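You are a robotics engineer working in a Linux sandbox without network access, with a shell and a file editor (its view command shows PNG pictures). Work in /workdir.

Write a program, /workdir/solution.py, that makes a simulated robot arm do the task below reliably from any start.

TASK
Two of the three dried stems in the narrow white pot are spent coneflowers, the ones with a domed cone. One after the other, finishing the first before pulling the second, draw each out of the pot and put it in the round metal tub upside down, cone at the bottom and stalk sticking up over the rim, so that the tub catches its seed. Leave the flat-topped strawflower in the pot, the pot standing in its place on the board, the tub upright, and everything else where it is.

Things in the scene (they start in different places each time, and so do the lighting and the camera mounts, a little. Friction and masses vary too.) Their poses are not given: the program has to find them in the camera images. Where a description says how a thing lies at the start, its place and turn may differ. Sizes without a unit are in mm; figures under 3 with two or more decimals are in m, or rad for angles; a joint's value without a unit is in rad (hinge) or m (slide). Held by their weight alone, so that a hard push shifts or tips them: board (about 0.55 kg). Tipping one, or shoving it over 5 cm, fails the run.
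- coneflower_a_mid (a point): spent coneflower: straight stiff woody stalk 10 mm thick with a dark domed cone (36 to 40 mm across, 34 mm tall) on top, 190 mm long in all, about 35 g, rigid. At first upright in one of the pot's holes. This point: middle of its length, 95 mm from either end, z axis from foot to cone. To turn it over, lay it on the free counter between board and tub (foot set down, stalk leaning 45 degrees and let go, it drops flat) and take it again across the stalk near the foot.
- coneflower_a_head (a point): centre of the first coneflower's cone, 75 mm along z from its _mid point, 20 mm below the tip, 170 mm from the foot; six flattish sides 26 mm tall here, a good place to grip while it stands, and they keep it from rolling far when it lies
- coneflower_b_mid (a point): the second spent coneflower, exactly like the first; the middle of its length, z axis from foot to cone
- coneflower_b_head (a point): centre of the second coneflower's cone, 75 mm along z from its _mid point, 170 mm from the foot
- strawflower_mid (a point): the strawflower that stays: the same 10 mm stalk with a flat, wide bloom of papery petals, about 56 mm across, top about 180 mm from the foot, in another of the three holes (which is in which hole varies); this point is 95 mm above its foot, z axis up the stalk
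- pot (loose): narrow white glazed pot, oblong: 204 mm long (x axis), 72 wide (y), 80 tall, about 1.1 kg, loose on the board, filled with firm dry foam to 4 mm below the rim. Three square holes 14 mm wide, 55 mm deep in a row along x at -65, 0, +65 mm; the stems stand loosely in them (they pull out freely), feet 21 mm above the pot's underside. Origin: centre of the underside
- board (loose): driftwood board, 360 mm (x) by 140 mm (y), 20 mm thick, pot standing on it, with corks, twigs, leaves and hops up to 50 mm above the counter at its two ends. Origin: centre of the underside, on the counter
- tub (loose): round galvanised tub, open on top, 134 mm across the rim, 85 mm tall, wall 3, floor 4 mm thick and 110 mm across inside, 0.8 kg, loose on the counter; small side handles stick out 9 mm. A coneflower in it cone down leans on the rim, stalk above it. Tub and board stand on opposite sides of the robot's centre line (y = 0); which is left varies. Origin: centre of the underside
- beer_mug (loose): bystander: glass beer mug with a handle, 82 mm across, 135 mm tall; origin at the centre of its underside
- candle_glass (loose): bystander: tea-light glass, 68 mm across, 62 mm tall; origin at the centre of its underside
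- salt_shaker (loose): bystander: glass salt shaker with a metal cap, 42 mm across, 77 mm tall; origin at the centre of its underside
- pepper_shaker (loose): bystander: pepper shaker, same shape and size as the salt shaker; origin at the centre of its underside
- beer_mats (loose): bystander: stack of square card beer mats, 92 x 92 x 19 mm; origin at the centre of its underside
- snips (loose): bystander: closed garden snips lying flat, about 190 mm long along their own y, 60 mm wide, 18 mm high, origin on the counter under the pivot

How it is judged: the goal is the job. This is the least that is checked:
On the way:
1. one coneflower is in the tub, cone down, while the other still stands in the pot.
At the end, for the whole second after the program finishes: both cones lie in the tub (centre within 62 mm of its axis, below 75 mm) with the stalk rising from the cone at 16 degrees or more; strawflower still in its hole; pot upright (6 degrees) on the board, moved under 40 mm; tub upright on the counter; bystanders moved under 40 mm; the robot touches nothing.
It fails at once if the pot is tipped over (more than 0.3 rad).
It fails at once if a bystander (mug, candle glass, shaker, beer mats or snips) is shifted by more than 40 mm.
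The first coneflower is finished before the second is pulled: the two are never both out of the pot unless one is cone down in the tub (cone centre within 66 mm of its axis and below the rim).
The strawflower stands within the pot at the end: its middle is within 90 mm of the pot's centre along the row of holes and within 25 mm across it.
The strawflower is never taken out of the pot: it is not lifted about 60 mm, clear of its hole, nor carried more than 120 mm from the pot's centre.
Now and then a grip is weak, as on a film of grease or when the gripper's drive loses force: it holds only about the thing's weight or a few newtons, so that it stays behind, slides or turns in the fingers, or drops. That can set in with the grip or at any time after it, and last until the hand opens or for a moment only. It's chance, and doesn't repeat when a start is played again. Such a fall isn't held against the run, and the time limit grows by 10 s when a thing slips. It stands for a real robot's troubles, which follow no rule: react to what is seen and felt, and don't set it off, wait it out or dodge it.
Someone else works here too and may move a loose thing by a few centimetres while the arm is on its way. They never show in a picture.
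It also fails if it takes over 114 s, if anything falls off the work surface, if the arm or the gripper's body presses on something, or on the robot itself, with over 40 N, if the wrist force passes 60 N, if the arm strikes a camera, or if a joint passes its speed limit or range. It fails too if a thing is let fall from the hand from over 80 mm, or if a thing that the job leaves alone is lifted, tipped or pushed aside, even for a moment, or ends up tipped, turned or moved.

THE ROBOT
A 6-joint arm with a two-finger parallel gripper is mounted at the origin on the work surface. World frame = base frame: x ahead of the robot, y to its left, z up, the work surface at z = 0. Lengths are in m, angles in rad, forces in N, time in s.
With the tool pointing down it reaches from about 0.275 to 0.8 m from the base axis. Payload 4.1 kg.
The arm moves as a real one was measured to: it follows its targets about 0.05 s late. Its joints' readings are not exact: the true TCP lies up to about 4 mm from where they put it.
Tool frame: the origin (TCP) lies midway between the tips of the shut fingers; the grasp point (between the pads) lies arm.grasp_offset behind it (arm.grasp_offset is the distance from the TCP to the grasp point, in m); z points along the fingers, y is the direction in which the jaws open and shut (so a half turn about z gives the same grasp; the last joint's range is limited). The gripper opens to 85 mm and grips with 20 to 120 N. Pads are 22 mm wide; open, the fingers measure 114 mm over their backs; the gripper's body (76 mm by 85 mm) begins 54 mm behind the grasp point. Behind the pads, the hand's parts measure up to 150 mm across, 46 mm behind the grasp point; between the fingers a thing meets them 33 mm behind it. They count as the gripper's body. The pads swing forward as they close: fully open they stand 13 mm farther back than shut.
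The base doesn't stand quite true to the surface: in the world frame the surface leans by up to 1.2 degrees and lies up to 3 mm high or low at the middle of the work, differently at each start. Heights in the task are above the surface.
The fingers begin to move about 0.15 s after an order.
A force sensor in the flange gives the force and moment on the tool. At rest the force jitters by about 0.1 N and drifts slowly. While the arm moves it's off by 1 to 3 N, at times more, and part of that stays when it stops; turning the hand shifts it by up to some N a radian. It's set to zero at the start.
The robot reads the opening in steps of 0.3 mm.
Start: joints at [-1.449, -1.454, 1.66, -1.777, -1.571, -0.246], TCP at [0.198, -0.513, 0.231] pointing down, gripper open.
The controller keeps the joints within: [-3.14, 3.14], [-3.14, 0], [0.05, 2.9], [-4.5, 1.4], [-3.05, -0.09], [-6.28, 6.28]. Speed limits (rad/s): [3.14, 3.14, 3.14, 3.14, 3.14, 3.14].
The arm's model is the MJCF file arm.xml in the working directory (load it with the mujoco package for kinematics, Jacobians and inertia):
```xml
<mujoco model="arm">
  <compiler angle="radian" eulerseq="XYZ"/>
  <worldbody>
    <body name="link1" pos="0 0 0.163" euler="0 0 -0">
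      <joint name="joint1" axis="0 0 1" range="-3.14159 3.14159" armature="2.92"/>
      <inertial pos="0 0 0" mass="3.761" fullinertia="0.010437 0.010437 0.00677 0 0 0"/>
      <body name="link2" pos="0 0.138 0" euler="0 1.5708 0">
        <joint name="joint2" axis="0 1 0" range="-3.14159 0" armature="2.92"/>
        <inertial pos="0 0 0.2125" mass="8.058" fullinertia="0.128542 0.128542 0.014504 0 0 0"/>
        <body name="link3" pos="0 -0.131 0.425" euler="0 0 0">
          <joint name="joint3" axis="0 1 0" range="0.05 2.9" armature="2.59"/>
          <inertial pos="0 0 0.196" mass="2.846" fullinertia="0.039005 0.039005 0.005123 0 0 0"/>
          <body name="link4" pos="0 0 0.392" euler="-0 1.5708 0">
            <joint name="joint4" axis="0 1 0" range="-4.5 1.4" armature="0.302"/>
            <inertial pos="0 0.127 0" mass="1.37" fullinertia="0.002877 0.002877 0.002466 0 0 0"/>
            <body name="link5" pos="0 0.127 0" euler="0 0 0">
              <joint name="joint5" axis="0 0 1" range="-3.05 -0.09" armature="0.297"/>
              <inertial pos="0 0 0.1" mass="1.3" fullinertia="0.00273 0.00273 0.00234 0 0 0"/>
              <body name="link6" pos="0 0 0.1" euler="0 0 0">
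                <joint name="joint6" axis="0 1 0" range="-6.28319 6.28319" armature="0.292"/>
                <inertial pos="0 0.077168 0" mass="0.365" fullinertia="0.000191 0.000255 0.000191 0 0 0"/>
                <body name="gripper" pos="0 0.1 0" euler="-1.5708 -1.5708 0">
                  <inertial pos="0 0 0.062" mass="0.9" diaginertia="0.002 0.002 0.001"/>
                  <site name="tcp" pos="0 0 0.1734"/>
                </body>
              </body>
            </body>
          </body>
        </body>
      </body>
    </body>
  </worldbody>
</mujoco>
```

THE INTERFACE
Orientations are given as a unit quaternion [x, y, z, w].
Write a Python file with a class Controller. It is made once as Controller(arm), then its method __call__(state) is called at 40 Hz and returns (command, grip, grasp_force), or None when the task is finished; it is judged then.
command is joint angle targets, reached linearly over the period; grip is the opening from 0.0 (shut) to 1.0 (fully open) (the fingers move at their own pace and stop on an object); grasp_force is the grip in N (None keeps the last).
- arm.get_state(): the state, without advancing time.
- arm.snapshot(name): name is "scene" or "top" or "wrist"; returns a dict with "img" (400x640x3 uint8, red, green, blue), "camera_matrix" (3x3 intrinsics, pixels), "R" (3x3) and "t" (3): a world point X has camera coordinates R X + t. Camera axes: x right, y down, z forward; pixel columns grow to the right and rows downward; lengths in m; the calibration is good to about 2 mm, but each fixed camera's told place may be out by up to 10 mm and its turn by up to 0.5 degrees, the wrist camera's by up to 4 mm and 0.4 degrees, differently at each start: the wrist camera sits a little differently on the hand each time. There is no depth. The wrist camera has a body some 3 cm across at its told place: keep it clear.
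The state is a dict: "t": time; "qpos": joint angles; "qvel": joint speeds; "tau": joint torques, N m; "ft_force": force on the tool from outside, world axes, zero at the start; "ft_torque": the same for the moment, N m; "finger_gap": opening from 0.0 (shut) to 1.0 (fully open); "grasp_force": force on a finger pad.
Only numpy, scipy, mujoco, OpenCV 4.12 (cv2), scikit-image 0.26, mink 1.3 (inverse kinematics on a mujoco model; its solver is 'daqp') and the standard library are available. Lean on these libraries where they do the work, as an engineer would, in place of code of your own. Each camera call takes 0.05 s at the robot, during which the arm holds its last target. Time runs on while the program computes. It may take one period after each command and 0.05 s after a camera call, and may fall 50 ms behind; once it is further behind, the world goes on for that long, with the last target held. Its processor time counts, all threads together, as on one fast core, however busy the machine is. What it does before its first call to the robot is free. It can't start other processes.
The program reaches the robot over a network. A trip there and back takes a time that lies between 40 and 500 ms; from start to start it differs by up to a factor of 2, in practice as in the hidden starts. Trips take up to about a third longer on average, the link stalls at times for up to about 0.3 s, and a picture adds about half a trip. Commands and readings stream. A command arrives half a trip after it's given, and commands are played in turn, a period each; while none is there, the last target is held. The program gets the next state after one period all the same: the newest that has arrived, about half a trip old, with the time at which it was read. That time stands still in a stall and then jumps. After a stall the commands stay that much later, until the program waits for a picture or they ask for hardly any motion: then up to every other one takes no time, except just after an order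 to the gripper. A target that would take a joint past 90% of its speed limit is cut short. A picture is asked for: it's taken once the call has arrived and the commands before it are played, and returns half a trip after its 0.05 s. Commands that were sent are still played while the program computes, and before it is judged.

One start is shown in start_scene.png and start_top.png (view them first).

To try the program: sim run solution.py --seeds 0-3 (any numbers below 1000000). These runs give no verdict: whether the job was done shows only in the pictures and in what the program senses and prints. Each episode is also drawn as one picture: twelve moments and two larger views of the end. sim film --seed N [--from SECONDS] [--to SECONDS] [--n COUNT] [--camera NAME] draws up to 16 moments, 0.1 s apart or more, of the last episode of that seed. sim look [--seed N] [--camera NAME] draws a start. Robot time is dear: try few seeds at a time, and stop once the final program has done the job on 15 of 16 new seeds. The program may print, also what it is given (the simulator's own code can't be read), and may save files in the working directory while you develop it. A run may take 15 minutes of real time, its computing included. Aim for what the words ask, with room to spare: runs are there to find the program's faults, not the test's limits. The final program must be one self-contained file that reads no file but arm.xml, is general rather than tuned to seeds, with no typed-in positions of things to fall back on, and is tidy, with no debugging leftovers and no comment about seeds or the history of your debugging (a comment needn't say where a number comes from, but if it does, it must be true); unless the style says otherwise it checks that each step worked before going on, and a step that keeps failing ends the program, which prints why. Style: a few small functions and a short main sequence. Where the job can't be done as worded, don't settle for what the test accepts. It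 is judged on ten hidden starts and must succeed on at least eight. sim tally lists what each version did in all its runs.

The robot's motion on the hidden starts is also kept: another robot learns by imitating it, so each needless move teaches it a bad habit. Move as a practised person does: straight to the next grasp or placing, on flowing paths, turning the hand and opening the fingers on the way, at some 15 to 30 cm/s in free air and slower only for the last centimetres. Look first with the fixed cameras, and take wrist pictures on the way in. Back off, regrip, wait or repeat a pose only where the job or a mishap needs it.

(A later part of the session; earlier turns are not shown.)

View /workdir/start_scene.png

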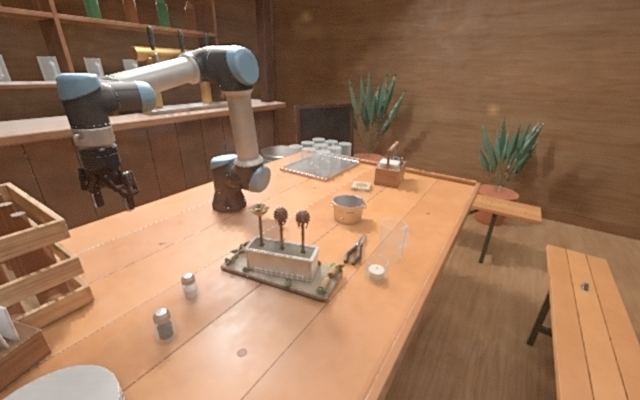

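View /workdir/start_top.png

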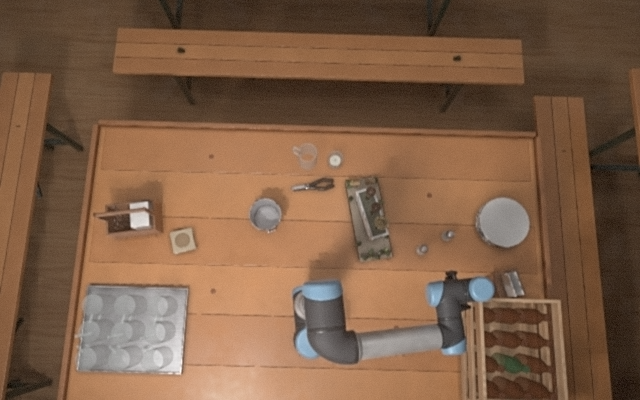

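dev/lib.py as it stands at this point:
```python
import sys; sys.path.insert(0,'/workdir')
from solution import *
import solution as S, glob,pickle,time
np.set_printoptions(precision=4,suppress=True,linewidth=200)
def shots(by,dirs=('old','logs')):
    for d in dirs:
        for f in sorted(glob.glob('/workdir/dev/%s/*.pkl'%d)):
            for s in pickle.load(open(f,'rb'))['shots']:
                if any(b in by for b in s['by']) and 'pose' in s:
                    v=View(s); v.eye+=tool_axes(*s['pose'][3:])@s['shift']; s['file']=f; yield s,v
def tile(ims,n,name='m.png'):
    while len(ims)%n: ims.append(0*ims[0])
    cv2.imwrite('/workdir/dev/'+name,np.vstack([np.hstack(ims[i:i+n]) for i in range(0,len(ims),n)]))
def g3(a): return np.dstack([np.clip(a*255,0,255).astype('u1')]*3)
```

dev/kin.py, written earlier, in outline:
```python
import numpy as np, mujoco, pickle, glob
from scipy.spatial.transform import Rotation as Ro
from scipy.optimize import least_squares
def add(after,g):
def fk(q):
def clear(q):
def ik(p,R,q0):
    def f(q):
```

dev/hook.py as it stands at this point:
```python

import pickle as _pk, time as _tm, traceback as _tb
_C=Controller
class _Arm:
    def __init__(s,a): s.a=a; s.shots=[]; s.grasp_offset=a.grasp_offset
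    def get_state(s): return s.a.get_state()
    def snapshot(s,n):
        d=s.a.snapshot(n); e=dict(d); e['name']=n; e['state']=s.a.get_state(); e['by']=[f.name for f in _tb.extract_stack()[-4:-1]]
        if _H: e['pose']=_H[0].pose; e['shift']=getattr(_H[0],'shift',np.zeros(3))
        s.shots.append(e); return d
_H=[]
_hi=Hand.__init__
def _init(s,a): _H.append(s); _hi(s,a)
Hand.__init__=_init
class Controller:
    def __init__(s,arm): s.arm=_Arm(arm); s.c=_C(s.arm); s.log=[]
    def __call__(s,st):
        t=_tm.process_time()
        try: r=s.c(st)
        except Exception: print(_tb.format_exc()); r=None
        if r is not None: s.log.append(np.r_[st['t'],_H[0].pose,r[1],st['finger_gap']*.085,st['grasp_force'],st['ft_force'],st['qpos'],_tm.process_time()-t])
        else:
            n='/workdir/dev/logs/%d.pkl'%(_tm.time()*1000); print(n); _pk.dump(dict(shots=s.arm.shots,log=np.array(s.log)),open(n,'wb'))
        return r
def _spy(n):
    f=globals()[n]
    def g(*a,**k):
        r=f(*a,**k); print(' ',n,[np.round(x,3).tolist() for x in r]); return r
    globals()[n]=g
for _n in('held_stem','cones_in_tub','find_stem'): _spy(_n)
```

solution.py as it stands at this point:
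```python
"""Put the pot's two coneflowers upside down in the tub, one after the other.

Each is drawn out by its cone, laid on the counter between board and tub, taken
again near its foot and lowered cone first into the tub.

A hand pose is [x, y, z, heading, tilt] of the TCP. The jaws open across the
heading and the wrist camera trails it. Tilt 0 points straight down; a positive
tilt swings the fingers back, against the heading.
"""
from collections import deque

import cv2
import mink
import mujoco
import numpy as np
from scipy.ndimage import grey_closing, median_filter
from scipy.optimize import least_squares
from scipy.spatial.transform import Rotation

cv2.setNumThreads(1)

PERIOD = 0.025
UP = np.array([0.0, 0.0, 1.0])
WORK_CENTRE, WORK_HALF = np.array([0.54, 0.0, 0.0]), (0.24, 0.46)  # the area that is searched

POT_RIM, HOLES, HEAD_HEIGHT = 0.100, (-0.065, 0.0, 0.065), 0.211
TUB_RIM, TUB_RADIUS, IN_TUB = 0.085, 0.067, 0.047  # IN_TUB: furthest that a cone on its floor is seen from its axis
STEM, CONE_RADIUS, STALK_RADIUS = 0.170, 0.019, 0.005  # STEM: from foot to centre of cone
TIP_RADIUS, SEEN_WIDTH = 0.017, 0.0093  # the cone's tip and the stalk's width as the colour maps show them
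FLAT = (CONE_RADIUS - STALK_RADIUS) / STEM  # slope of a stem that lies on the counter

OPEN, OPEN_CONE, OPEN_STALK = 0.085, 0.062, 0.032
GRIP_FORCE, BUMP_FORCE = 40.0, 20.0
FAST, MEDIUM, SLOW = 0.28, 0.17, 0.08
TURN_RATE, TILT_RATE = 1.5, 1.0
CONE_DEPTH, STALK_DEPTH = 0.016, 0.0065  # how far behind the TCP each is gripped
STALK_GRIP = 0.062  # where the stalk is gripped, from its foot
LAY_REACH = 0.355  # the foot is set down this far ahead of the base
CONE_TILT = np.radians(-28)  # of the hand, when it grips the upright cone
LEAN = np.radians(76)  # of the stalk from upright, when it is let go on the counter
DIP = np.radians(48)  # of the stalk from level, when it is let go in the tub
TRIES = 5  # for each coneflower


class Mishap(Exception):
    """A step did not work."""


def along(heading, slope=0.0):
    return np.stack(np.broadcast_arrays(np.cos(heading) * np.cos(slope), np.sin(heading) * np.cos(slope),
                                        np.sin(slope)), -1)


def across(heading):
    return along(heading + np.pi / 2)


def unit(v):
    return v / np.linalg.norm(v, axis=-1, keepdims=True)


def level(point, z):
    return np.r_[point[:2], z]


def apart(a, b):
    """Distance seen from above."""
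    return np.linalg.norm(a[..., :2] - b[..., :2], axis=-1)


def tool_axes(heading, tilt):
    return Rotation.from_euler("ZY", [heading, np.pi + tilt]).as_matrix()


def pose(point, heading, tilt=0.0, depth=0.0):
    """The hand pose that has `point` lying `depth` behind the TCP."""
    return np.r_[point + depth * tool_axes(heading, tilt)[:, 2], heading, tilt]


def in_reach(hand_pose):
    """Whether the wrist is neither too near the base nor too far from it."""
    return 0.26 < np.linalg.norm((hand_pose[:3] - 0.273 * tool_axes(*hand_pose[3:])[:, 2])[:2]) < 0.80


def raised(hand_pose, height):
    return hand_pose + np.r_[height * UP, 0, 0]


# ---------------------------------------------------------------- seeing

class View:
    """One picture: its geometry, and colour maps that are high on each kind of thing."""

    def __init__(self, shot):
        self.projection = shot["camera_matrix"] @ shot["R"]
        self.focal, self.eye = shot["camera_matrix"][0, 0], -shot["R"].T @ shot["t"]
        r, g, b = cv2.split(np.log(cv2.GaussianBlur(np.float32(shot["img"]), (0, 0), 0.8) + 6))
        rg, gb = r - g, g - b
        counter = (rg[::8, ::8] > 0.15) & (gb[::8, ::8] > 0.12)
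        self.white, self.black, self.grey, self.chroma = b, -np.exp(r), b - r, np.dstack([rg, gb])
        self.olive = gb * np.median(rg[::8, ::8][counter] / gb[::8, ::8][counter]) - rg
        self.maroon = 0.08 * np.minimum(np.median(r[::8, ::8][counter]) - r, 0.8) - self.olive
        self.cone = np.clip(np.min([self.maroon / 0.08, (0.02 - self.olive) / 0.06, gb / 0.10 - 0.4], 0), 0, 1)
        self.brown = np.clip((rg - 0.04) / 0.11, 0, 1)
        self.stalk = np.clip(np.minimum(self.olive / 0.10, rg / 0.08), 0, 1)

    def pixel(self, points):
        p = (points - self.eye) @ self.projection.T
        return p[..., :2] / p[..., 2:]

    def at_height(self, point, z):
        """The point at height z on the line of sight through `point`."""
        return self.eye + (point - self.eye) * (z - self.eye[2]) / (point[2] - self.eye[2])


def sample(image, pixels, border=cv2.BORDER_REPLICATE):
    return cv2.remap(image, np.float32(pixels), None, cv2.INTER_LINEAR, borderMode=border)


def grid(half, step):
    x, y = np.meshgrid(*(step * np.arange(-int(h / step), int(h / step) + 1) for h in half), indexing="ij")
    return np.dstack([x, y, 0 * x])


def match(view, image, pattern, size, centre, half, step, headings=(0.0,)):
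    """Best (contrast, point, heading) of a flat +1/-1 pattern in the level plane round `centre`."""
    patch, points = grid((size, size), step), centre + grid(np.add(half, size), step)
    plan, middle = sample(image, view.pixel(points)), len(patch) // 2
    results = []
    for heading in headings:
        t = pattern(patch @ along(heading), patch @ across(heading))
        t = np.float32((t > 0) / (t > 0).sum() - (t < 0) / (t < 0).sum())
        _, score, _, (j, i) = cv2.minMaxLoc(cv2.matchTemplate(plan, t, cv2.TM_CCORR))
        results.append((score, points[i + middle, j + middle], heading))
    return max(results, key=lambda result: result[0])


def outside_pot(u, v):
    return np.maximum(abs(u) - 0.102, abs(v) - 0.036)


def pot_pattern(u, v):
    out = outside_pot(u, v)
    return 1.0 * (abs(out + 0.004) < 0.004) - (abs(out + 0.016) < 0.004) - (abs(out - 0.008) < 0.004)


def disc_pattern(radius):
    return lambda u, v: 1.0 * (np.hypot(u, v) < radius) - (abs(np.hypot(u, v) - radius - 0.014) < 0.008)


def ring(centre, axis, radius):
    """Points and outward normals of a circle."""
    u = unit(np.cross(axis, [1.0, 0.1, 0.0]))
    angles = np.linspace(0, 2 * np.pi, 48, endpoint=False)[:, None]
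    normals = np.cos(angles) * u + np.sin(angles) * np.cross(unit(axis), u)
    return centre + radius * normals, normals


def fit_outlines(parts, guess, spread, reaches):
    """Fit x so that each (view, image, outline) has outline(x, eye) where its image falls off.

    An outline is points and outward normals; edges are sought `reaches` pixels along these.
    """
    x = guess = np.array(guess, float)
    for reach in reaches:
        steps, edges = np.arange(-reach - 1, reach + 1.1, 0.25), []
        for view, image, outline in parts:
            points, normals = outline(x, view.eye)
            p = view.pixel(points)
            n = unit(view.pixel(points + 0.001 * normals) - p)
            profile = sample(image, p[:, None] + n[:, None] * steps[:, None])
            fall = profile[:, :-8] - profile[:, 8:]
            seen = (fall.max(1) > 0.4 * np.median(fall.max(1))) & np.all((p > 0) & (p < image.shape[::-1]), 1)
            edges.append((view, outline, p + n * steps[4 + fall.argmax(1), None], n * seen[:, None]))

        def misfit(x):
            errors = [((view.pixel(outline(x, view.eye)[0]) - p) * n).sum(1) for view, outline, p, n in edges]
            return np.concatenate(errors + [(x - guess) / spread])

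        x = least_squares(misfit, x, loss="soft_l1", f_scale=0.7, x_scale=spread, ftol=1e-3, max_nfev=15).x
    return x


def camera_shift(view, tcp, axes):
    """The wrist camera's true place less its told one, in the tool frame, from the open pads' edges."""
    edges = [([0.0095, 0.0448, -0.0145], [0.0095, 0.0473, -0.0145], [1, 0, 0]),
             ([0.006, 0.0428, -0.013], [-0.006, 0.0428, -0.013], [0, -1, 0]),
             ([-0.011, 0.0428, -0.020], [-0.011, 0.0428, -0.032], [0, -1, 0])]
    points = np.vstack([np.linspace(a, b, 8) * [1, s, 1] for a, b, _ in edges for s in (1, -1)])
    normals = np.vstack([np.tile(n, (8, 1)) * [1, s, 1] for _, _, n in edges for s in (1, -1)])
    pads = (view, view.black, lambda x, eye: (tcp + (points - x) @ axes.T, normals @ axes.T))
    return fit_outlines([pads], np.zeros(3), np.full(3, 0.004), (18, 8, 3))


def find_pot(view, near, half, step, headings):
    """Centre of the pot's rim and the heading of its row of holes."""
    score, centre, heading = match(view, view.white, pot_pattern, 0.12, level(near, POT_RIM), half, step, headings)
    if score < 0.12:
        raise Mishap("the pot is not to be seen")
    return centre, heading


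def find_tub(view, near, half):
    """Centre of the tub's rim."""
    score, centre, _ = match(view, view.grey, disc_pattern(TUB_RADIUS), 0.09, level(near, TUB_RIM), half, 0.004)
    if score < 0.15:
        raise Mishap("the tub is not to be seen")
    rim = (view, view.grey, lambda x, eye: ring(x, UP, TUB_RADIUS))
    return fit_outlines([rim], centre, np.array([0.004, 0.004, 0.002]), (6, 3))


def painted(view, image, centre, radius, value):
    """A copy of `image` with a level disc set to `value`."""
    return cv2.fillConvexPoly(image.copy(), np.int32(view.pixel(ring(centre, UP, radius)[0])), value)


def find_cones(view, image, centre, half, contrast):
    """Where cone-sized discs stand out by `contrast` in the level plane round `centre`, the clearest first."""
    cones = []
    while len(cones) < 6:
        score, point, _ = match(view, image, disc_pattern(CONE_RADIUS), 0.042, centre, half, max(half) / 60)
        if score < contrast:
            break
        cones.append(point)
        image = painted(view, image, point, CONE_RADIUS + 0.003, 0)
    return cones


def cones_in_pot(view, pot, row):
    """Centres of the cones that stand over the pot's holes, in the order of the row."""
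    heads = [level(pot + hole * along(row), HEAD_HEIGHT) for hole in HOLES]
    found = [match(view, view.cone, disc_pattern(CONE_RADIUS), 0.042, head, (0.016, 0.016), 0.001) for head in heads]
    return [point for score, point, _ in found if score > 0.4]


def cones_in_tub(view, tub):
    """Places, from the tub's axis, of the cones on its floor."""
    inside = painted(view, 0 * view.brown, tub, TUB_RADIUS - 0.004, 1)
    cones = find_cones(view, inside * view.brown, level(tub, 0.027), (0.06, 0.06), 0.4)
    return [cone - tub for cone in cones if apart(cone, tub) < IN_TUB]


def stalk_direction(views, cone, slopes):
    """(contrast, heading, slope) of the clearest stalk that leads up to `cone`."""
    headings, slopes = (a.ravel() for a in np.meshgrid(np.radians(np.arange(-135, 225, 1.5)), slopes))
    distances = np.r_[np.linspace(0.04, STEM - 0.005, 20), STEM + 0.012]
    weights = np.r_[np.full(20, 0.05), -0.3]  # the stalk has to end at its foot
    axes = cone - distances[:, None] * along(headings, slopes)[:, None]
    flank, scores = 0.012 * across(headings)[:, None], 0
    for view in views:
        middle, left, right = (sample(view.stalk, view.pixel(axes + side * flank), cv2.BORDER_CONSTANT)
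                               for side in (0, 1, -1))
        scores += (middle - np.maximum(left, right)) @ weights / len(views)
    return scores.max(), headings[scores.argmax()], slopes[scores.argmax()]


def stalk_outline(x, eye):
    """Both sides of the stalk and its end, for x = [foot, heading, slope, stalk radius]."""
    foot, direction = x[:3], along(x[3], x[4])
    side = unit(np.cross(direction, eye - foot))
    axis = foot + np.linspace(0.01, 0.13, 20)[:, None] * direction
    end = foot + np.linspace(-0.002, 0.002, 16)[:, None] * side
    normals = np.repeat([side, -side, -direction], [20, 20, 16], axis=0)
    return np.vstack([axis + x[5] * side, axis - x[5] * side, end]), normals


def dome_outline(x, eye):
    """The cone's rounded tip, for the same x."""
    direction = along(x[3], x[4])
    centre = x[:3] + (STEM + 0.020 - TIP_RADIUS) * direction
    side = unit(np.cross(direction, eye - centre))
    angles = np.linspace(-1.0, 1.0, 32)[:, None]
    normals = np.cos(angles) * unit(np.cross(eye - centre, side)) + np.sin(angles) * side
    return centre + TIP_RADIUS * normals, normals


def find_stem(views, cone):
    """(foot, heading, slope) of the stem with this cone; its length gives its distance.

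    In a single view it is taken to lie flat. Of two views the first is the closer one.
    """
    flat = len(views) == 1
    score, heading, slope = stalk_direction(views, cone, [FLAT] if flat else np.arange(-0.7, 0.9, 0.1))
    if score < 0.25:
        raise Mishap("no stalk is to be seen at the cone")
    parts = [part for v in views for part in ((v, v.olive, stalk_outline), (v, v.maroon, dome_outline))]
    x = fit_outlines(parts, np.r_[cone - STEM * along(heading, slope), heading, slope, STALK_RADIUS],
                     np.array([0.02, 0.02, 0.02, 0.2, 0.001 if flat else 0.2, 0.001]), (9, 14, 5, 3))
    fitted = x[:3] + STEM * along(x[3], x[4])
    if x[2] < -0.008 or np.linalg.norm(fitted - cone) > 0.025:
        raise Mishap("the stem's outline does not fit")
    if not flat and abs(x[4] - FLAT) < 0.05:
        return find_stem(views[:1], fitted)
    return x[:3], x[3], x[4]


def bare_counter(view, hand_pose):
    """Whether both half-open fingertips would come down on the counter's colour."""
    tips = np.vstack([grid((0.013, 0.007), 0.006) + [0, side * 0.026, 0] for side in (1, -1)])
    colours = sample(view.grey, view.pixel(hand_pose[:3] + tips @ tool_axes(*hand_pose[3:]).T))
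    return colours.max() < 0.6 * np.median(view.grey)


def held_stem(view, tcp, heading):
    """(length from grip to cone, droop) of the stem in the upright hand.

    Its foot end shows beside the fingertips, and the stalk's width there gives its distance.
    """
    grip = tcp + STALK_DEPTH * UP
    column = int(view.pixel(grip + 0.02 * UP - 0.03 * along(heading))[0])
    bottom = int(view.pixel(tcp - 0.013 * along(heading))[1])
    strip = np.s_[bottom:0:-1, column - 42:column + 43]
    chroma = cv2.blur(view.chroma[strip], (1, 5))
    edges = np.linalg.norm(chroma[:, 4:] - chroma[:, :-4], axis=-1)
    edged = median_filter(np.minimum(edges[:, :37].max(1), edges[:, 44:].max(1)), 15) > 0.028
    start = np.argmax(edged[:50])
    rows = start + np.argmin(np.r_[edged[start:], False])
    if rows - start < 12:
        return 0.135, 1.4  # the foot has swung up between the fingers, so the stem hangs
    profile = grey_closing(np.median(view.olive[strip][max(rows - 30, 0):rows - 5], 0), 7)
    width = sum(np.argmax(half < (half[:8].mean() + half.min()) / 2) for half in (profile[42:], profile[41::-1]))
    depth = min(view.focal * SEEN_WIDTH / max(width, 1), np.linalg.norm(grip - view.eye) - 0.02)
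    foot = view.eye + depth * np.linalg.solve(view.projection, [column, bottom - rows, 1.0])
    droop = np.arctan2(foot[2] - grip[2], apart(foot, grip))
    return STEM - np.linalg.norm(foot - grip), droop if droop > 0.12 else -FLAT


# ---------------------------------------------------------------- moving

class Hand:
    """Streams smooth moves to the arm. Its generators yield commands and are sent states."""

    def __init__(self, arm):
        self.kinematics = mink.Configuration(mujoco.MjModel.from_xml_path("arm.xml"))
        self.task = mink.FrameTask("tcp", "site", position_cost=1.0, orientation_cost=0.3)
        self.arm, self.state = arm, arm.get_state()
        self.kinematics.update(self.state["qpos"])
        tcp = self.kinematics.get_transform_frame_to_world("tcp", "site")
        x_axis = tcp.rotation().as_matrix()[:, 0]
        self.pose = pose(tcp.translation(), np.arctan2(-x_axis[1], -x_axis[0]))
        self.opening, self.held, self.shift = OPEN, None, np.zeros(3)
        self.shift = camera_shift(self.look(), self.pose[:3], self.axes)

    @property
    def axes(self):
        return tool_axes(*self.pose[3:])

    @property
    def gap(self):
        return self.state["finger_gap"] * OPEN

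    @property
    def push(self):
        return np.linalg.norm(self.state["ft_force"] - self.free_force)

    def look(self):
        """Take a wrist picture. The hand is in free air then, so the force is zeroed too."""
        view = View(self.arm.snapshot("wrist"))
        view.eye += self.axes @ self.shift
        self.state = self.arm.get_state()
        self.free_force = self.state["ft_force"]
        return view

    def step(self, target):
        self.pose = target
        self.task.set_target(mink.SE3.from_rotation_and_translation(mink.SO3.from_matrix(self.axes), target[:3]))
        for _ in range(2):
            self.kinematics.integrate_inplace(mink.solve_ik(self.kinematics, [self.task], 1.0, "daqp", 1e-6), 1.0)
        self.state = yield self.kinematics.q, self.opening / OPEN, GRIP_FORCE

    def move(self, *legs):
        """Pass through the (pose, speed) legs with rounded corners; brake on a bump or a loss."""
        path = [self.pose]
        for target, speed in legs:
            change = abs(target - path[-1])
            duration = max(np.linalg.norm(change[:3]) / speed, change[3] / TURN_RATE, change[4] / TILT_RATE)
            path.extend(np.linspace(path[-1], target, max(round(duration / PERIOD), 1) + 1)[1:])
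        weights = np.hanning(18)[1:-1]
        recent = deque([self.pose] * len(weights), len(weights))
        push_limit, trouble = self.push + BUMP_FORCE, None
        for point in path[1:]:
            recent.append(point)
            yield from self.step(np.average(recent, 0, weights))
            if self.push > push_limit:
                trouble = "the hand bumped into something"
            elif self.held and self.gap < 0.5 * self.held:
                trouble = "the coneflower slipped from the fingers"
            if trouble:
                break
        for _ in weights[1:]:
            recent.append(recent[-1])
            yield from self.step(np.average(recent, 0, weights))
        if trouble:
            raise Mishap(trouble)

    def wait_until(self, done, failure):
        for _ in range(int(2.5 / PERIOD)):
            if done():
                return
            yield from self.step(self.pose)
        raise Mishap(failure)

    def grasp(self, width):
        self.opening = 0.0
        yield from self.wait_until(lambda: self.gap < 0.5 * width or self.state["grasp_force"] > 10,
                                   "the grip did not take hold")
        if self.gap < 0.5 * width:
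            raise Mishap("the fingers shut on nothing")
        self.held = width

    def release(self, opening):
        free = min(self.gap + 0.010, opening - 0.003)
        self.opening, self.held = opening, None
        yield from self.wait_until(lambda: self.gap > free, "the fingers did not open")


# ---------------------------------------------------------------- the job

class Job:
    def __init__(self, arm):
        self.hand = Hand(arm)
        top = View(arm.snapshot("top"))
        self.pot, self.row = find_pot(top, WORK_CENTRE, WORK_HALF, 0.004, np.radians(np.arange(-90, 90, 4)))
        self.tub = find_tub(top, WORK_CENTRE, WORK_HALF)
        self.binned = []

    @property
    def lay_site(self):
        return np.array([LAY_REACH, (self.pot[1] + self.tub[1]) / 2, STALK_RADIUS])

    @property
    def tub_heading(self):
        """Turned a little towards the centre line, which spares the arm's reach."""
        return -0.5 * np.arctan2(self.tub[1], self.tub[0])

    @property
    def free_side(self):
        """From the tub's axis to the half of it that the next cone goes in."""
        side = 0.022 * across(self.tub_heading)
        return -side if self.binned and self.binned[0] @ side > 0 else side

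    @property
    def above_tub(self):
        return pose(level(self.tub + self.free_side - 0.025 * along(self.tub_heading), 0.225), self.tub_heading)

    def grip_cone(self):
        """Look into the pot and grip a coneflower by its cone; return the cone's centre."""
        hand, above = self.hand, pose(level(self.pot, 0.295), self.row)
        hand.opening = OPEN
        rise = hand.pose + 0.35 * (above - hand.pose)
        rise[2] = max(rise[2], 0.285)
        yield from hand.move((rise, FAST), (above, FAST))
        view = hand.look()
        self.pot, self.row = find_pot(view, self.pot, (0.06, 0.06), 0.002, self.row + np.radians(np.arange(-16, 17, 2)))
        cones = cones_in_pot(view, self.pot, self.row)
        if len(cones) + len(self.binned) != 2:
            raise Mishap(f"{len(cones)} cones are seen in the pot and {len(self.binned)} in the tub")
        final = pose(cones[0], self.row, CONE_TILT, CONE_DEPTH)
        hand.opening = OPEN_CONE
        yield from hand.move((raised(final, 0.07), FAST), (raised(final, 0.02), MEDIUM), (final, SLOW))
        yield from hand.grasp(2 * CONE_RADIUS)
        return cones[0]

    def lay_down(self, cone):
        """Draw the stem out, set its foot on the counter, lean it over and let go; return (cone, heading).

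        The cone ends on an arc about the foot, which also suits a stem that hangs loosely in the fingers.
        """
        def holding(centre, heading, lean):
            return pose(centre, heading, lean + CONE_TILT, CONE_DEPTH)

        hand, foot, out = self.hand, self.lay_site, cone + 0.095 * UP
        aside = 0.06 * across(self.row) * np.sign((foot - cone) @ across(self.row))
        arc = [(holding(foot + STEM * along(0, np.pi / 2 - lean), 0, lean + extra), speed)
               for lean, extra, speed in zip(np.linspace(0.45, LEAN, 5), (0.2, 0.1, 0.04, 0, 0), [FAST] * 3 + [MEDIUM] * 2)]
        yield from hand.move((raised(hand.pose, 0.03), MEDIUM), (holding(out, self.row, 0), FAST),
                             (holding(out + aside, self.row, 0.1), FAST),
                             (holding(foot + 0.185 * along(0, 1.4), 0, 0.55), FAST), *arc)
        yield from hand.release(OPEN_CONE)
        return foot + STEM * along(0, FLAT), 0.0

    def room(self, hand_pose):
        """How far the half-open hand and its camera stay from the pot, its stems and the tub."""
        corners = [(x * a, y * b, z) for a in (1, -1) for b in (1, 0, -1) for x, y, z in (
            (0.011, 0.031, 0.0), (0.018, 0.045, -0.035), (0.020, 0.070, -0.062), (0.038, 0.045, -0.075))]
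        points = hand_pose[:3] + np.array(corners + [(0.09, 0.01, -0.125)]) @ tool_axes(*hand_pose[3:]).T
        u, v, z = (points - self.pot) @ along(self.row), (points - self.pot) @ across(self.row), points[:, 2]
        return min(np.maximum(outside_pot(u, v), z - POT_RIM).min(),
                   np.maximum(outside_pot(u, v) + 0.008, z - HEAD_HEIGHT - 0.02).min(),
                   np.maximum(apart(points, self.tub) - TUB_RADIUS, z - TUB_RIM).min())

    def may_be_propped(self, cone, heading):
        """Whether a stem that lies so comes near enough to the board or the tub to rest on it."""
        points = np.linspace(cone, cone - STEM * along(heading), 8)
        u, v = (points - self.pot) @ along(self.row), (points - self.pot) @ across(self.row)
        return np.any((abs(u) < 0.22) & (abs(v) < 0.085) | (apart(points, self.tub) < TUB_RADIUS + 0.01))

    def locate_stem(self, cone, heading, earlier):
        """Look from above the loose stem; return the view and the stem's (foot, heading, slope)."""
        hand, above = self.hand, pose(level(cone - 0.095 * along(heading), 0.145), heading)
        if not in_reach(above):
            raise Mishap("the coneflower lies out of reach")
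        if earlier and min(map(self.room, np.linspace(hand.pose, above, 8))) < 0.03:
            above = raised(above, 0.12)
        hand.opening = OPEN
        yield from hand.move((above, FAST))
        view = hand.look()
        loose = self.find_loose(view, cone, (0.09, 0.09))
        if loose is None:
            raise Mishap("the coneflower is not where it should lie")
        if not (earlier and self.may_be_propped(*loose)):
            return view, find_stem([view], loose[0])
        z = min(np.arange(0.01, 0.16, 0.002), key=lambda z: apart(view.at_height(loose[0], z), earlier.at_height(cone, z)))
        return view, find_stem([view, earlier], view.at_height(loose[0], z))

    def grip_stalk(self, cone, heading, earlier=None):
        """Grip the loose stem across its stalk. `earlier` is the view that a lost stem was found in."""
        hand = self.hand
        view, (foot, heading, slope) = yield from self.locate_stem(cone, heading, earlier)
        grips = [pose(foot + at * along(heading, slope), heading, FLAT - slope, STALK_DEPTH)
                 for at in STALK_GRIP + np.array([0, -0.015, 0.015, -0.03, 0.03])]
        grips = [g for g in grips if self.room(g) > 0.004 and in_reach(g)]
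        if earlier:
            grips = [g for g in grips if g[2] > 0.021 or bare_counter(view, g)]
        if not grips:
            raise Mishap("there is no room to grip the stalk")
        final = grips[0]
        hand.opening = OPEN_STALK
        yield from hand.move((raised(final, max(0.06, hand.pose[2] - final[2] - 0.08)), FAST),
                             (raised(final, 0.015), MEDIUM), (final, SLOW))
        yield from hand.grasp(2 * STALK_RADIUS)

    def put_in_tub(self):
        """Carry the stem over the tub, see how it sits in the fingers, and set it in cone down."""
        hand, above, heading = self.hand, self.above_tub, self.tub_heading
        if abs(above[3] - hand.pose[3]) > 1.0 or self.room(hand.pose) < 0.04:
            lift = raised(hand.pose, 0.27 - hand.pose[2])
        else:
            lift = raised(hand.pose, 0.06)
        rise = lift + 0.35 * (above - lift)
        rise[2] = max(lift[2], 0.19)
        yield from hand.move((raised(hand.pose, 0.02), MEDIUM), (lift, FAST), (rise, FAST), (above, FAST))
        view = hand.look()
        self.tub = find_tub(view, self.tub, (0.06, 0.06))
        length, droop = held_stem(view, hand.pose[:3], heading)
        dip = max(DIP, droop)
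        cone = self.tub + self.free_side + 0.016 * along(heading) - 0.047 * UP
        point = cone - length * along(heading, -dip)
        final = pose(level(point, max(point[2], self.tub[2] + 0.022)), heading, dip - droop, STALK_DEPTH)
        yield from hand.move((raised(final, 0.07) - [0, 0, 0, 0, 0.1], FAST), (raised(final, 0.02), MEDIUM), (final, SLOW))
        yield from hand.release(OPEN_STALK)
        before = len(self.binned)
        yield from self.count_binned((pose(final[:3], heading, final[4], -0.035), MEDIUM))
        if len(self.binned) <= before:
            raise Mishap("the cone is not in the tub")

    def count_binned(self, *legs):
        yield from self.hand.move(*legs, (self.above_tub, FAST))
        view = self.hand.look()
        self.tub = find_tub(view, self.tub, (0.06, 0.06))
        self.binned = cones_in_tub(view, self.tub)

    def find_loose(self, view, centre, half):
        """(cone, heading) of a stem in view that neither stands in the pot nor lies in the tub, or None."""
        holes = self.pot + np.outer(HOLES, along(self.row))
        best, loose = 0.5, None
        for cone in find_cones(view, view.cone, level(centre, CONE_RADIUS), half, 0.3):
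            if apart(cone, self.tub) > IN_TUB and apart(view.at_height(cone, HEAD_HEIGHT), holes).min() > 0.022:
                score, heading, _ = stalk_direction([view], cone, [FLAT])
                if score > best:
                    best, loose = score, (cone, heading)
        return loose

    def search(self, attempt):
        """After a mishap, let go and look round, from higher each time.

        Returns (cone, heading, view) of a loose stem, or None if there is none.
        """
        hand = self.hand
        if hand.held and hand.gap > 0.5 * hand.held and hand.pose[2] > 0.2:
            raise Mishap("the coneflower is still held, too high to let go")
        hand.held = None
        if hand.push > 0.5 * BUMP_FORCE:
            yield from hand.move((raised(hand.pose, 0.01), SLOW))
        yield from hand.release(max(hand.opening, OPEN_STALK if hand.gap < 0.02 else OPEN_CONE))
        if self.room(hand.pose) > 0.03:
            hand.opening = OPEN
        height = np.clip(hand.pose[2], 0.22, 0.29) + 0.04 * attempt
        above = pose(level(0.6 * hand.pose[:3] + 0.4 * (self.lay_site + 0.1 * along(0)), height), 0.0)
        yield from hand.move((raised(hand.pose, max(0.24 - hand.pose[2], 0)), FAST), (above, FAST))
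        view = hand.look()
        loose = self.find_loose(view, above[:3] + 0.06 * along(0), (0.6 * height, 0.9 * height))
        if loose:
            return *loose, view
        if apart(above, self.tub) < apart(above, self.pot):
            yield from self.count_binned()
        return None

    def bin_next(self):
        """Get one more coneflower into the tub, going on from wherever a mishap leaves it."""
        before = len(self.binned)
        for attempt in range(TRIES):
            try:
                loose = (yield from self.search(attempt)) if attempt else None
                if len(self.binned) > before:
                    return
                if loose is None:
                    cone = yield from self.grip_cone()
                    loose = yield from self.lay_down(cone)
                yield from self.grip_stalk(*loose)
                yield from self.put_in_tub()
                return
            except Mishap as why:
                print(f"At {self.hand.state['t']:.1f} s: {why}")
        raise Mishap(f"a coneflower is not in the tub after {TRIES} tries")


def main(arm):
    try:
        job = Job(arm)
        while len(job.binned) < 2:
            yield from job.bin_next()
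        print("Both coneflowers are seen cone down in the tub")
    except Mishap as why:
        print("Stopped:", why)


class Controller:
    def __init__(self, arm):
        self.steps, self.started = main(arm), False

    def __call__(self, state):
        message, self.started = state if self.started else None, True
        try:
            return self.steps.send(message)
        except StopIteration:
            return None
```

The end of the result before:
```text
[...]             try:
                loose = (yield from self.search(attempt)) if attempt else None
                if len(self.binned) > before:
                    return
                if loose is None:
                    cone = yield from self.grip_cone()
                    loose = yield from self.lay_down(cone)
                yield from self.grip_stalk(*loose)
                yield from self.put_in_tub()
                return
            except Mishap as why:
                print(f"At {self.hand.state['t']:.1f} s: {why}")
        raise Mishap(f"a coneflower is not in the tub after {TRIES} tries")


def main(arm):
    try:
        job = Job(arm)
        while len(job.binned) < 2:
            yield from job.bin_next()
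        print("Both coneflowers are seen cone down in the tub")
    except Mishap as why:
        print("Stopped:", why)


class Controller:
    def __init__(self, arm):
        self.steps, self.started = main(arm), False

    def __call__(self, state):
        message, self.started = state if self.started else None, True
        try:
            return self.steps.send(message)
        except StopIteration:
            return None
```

```bash
cd /workdir; python - <<'E'
s=open('solution.py').read()
s=s.replace("LAY_REACH = 0.355","LAY_REACH = 0.34").replace("np.clip(hand.pose[2], 0.22, 0.29)","np.clip(hand.pose[2], 0.23, 0.29)").replace("max(0.24 - hand.pose[2], 0)","max(0.26 - hand.pose[2], 0)")
open('solution.py','w').write(s)
E
cd dev; cat > t15.py <<'E'
from lib import *
import kin
for tag,tm in(('42821',15.0),('36008',20.8),('93179',14.1),('25662',13.3)):
    D=pickle.load(open(glob.glob('old/*%s.pkl'%tag)[0],'rb')); L=D['log']
    i=np.searchsorted(L[:,0],tm); tcp=kin.fk(L[i,12:18])[0]
    t0=find_tub(View(D['shots'][1]),WORK_CENTRE,WORK_HALF); print(tag,'moved',tm,'tcp then',tcp.round(3),'top',t0,'dist',np.linalg.norm(tcp-t0).round(3))
    for s in D['shots']:
        if 'put_in_tub' in s['by']:
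            v=View(s); v.eye+=tool_axes(*s['pose'][3:])@s['shift']; print('    ',s['state']['t'],s['by'][-2],find_tub(v,s['pose'][:3],(.08,.08)))
for f in sorted(glob.glob('old/*.pkl'))[8:]:
    L=pickle.load(open(f,'rb'))['log']
    if len(L)<500: continue
    lo=9
    for q in L[::4,12:18]:
        kin.d.qpos[:]=q; mujoco.mj_kinematics(kin.m,kin.d); w=kin.d.geom('w2b').xpos
        if w[0]>.68: lo=min(lo,w[2])
    print(f[-9:],min(kin.clear(q) for q in L[::4,12:18]),L[:,14].min().round(2),L[:,14].max().round(2),L[:,16].min().round(2),L[:,17].max().round(2),round(lo,3))
E
python t15.py
```

```text
42821 moved 15.0 tcp then [0.44  0.338 0.186] top [0.4884 0.3039 0.0855] dist 0.116
     13.9 put_in_tub [0.4837 0.3024 0.0819]
     18.0167 count_binned [0.4791 0.3    0.0814]
     38.2 put_in_tub [0.4785 0.3002 0.0818]
     42.3083 count_binned [0.4786 0.3001 0.0819]
36008 moved 20.8 tcp then [ 0.368 -0.216  0.184] top [ 0.4266 -0.227   0.0856] dist 0.115
     19.5083 put_in_tub [ 0.4288 -0.2228  0.0846]
     23.9667 count_binned [ 0.4377 -0.2098  0.0847]
     48.8667 put_in_tub [ 0.4381 -0.2101  0.0844]
     53.2667 count_binned [ 0.438  -0.21    0.0842]
93179 moved 14.1 tcp then [0.451 0.215 0.195] top [0.5148 0.4115 0.0865] dist 0.233
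     22.625 put_in_tub [0.4848 0.3722 0.0855]
     27.15 count_binned [0.4844 0.3735 0.0873]
25662 moved 13.3 tcp then [0.448 0.155 0.196] top [0.4958 0.3144 0.0856] dist 0.2
     14.3083 put_in_tub [0.5279 0.321  0.0861]
     18.475 count_binned [0.5281 0.3207 0.0865]
36008.pkl (0.039, 'w1', 'cam') 1.32 2.37 -2.15 3.43 0.204
41604.pkl (0.069, 'w1', 'body') 0.92 2.35 -1.66 3.81 0.204
42821.pkl (0.069, 'w1', 'body') 1.24 2.35 -1.67 3.8 0.204
85699.pkl (0.068, 'w1', 'body') 1.32 2.35 -1.72 3.43 0.204
85958.pkl (0.062, 'w1', 'body') 1.32 2.34 -1.86 3.75 0.204
89142.pkl (0.067, 'w1', 'body') 1.31 2.32 -1.79 3.44 0.205
91893.pkl (0.066, 'w1', 'body') 1.31 2.31 -1.79 3.5 0.204
17291.pkl (0.069, 'w1', 'body') 1.31 2.34 -1.64 3.08 0.204
20674.pkl (0.069, 'w1', 'body') 1.32 2.36 -1.69 3.04 0.205
75205.pkl (0.069, 'w1', 'body') 1.29 2.54 -1.62 4.1 9
79132.pkl (0.028, 'w1', 'cam') 0.74 2.09 -2.23 3.91 0.265
88281.pkl (0.016, 'w1', 'cam') 1.49 2.2 -2.32 3.44 9
93179.pkl (0.069, 'w1', 'body') 1.14 2.37 -1.69 4.0 0.205
25662.pkl (0.069, 'w1', 'body') 1.01 2.33 -1.71 3.82 0.205
37222.pkl (0.041, 'w1', 'cam') 1.0 2.33 -2.13 5.58 0.204
50032.pkl (0.069, 'w1', 'body') 0.05 2.34 -1.75 3.44 0.204
59264.pkl (0.033, 'w1', 'cam') 1.26 2.34 -2.2 3.68 0.205
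```

```bash
cd /workdir/dev; cat > t16.py <<'E'
from lib import *
import kin
for k in(0,.25,.5):
  print(k)
  for X,Y in[(.38,-.14),(.38,-.42),(.6,-.14),(.61,-.41),(.38,.14),(.38,.42),(.61,.41)]:
    h=-k*np.arctan2(Y,X); q=np.array([np.arctan2(Y,X)-.3,-1.45,1.66,-1.78,-1.57,3.])
    for t in np.linspace(0,DIP+FLAT,5):
        q,e=kin.ik(np.array([X,Y,.115])-.06*along(h)+.022*across(h)*np.sign(Y),tool_axes(h,t),q)
    print('  ',X,Y,q.round(2),round(e,4),kin.clear(q))
E
python t16.py
```

```text
0
   0.38 -0.14 [-0.53 -1.22  1.78 -1.28 -1.99  2.8 ] 0.0 (0.056, 'w1', 'cam')
   0.38 -0.42 [-0.88 -0.94  1.37 -1.3  -2.23  2.51] 0.0 (0.028, 'w1', 'cam')
   0.6 -0.14 [-0.38 -0.73  0.95 -0.91 -1.87  2.9 ] 0.0 (0.064, 'w1', 'cam')
   0.61 -0.41 [-0.66 -0.26  0.05 -0.58 -2.09  2.69] 0.0039 (0.031, 'fa', 'cam')
   0.38 0.14 [ 0.05 -1.21  1.75 -1.19 -1.53  3.17] 0.0 (0.074, 'w1', 'cam')
   0.38 0.42 [ 0.49 -0.93  1.31 -1.1  -1.18  3.46] 0.0 (0.076, 'w1', 'body')
   0.61 0.41 [ 0.35 -0.27  0.05 -0.5  -1.28  3.37] 0.0089 (0.077, 'w1', 'body')
0.25
   0.38 -0.14 [-0.51 -1.23  1.79 -1.31 -2.04  2.75] 0.0 (0.051, 'w1', 'cam')
   0.38 -0.42 [-0.85 -0.99  1.48 -1.49 -2.34  2.32] 0.0 (0.015, 'w1', 'cam')
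   0.6 -0.14 [-0.37 -0.73  0.96 -0.93 -1.91  2.87] 0.0 (0.062, 'w1', 'cam')
   0.61 -0.41 [-0.64 -0.37  0.29 -0.74 -2.17  2.59] 0.0 (0.03, 'fa', 'cam')
   0.38 0.14 [ 0.03 -1.22  1.76 -1.2  -1.48  3.21] 0.0 (0.075, 'w1', 'cam')
   0.38 0.42 [ 0.45 -0.98  1.41 -1.2  -1.06  3.58] 0.0 (0.075, 'w1', 'body')
   0.61 0.41 [ 0.33 -0.26  0.05 -0.5  -1.19  3.45] 0.0011 (0.077, 'w1', 'body')
0.5
   0.38 -0.14 [-0.49 -1.24  1.81 -1.34 -2.08  2.7 ] 0.0 (0.046, 'w1', 'cam')
   0.38 -0.42 [-0.82 -1.04  1.6  -1.73 -2.42  2.09] 0.0 (0.009, 'w1', 'cam')
   0.6 -0.14 [-0.36 -0.74  0.97 -0.95 -1.94  2.84] 0.0 (0.059, 'w1', 'cam')
   0.61 -0.41 [-0.62 -0.48  0.51 -0.93 -2.25  2.47] 0.0 (0.025, 'fa', 'cam')
   0.38 0.14 [-0.   -1.23  1.77 -1.2  -1.43  3.25] 0.0 (0.076, 'w1', 'cam')
   0.38 0.42 [ 0.41 -1.04  1.52 -1.32 -0.95  3.72] 0.0 (0.074, 'w1', 'body')
   0.61 0.41 [ 0.31 -0.42  0.37 -0.7  -1.1   3.54] 0.0 (0.075, 'w1', 'body')
```

```bash
cd /workdir; python - <<'E'
s=open('solution.py').read()
def rep(a,b):
    global s
    assert s.count(a)==1,a
    s=s.replace(a,b)
rep('''        """Turned a little towards the centre line, which spares the arm's reach."""
        return -0.5 * np.arctan2(self.tub[1], self.tub[0])''','''        """Straight ahead, but turned towards the centre line where that spares the arm's reach."""
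        return -np.sign(self.tub[1]) * np.clip(3 * (np.hypot(*self.tub[:2]) - 0.62), 0, 0.4)''')
rep('''    @property
    def above_tub(self):
        return pose(level(self.tub + self.free_side - 0.025 * along(self.tub_heading), 0.225), self.tub_heading)
''','''    def above_tub(self, height, short):
        """The upright hand over the tub's free half, `short` of its middle."""
        return pose(level(self.tub + self.free_side - short * along(self.tub_heading), height), self.tub_heading)
''')
rep("(self.above_tub, FAST))","(self.above_tub(0.225, 0.025), FAST))")
a=s.index("def find_tub("); b=s.index("def painted(")
s=s[:a]+'''def find_tub(view, near, half, heading=0.0, hidden=np.inf):
    """Centre of the tub's rim. The part more than `hidden` past its middle, along `heading`, is left out."""
    def pattern(u, v):
        return disc_pattern(TUB_RADIUS)(u, v) * (u < hidden)

    def rim(x, eye):
        return [part[ring(x, UP, TUB_RADIUS)[1] @ along(heading) < hidden / TUB_RADIUS] for part in ring(x, UP, TUB_RADIUS)]

    score, centre, _ = match(view, view.grey, pattern, 0.09, level(near, TUB_RIM), half, 0.003, [heading])
    if score < 0.15:
        raise Mishap("the tub is not to be seen")
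    return fit_outlines([(view, view.grey, rim)], centre, np.array([0.004, 0.004, 0.002]), (10, 5, 3))


'''+s[b:]
rep("hand, above, heading = self.hand, self.above_tub, self.tub_heading","hand, above, heading = self.hand, self.above_tub(0.215, 0.04), self.tub_heading")
rep('''(rise, FAST), (above, FAST))
        view = hand.look()
        self.tub = find_tub(view, self.tub, (0.06, 0.06))
        length''','''(rise, FAST), (above, FAST),
                             (self.above_tub(0.16, 0.04), MEDIUM))
        view = hand.look()
        self.tub = find_tub(view, self.tub, (0.07, 0.07), heading, -0.005)
        length''')
rep("yield from hand.move((raised(final, 0.07) - [0, 0, 0, 0, 0.1], FAST), (raised(final, 0.02), MEDIUM), (final, SLOW))",
"""halfway = pose(level(final, max(final[2], hand.pose[2])), heading, 0.6 * final[4])
        yield from hand.move((halfway, MEDIUM), (raised(final, 0.015), MEDIUM), (final, SLOW))""")
open('solution.py','w').write(s)
E
sed -i "s/for _n in('held_stem','cones_in_tub','find_stem')/for _n in('held_stem','cones_in_tub','find_tub')/" dev/hook.py
mv dev/logs/* dev/old; cat solution.py dev/hook.py > dev/run.py; sim run dev/run.py --seeds 8,9,11,15; cd dev; cat > t17.py <<'E'
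from lib import *
ims=[]
for s,v in shots(('put_in_tub',),('logs',)):
    if 'count_binned' in s['by']: continue
    h=s['pose'][3]; tub=find_tub(v,s['pose'][:3]+.04*along(h),(.07,.07),h,-.005); im=s['img'][...,::-1].copy()
    for p in v.pixel(ring(tub,UP,TUB_RADIUS)[0]): cv2.circle(im,tuple(int(round(a)) for a in p),1,(255,255,0),-1)
    ims.append(im[:,80:560])
tile(ims[-12:],4)
E
python t17.py
```

View /workdir/dev/m.png

```text
seed 8: ran (40.34 s, 0.05 s of it while the program computed)
  peaks (forces smoothed over 0.04 s; joint_speed as a share of its limit): {'wrist_N': 4.46, 'joint_speed': 0.49}; upsets: ['tub was moved 16 mm at 15.9 s']
  printed:
      find_tub [0.427, -0.227, 0.086]
      find_tub [0.438, -0.21, 0.085]
      held_stem [0.107, -0.082]
      find_tub [0.438, -0.21, 0.086]
      cones_in_tub [[0.014, 0.022, -0.059]]
      find_tub [0.438, -0.21, 0.085]
      held_stem [0.107, -0.082]
      find_tub [0.438, -0.21, 0.086]
      cones_in_tub [[0.013, -0.024, -0.059], [0.014, 0.022, -0.059]]
    Both coneflowers are seen cone down in the tub
    /workdir/dev/logs/1799217716483.pkl
seed 9: ran (37.43 s, 0.05 s of it while the program computed)
  peaks (forces smoothed over 0.04 s; joint_speed as a share of its limit): {'wrist_N': 4.96, 'joint_speed': 0.55}; upsets: ['tub was moved 22 mm at 13.8 s']
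  printed:
      find_tub [0.489, 0.304, 0.085]
      find_tub [0.464, 0.292, 0.084]
      held_stem [0.108, -0.082]
      find_tub [0.464, 0.292, 0.083]
      cones_in_tub [[0.002, 0.025, -0.056]]
      find_tub [0.464, 0.292, 0.084]
      held_stem [0.108, -0.082]
      find_tub [0.464, 0.292, 0.083]
      cones_in_tub [[0.012, -0.022, -0.056], [0.003, 0.023, -0.056]]
    Both coneflowers are seen cone down in the tub
    /workdir/dev/logs/1799217722986.pkl
seed 11: ran (38.11 s)
  peaks (forces smoothed over 0.04 s; joint_speed as a share of its limit): {'wrist_N': 4.58, 'joint_speed': 0.5}
  printed:
      find_tub [0.392, -0.336, 0.085]
      find_tub [0.406, -0.342, 0.076]
      held_stem [0.106, -0.082]
      find_tub [0.407, -0.342, 0.084]
      cones_in_tub [[0.012, 0.022, -0.057]]
      find_tub [0.407, -0.342, 0.082]
      held_stem [0.107, -0.082]
      find_tub [0.407, -0.342, 0.084]
      cones_in_tub [[0.012, -0.024, -0.057], [0.012, 0.022, -0.057]]
    Both coneflowers are seen cone down in the tub
    /workdir/dev/logs/1799217703695.pkl
seed 15: ran (39.4 s)
  peaks (forces smoothed over 0.04 s; joint_speed as a share of its limit): {'wrist_N': 4.63, 'joint_speed': 0.49}
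  printed:
      find_tub [0.403, -0.24, 0.086]
      find_tub [0.408, -0.247, 0.079]
      held_stem [0.108, -0.082]
      find_tub [0.408, -0.248, 0.08]
      cones_in_tub [[0.012, 0.021, -0.053]]
      find_tub [0.407, -0.247, 0.079]
      held_stem [0.108, -0.082]
      find_tub [0.408, -0.248, 0.08]
      cones_in_tub [[0.01, -0.024, -0.053], [0.01, 0.021, -0.053]]
    Both coneflowers are seen cone down in the tub
    /workdir/dev/logs/1799217712932.pkl
seed 8 drawn, picture: /workdir/pics/film_55_8.png
seed 9 drawn, picture: /workdir/pics/film_55_9.png
seed 11 drawn, picture: /workdir/pics/film_55_11.png
seed 15 drawn, picture: /workdir/pics/film_55_15.png
4 run
```

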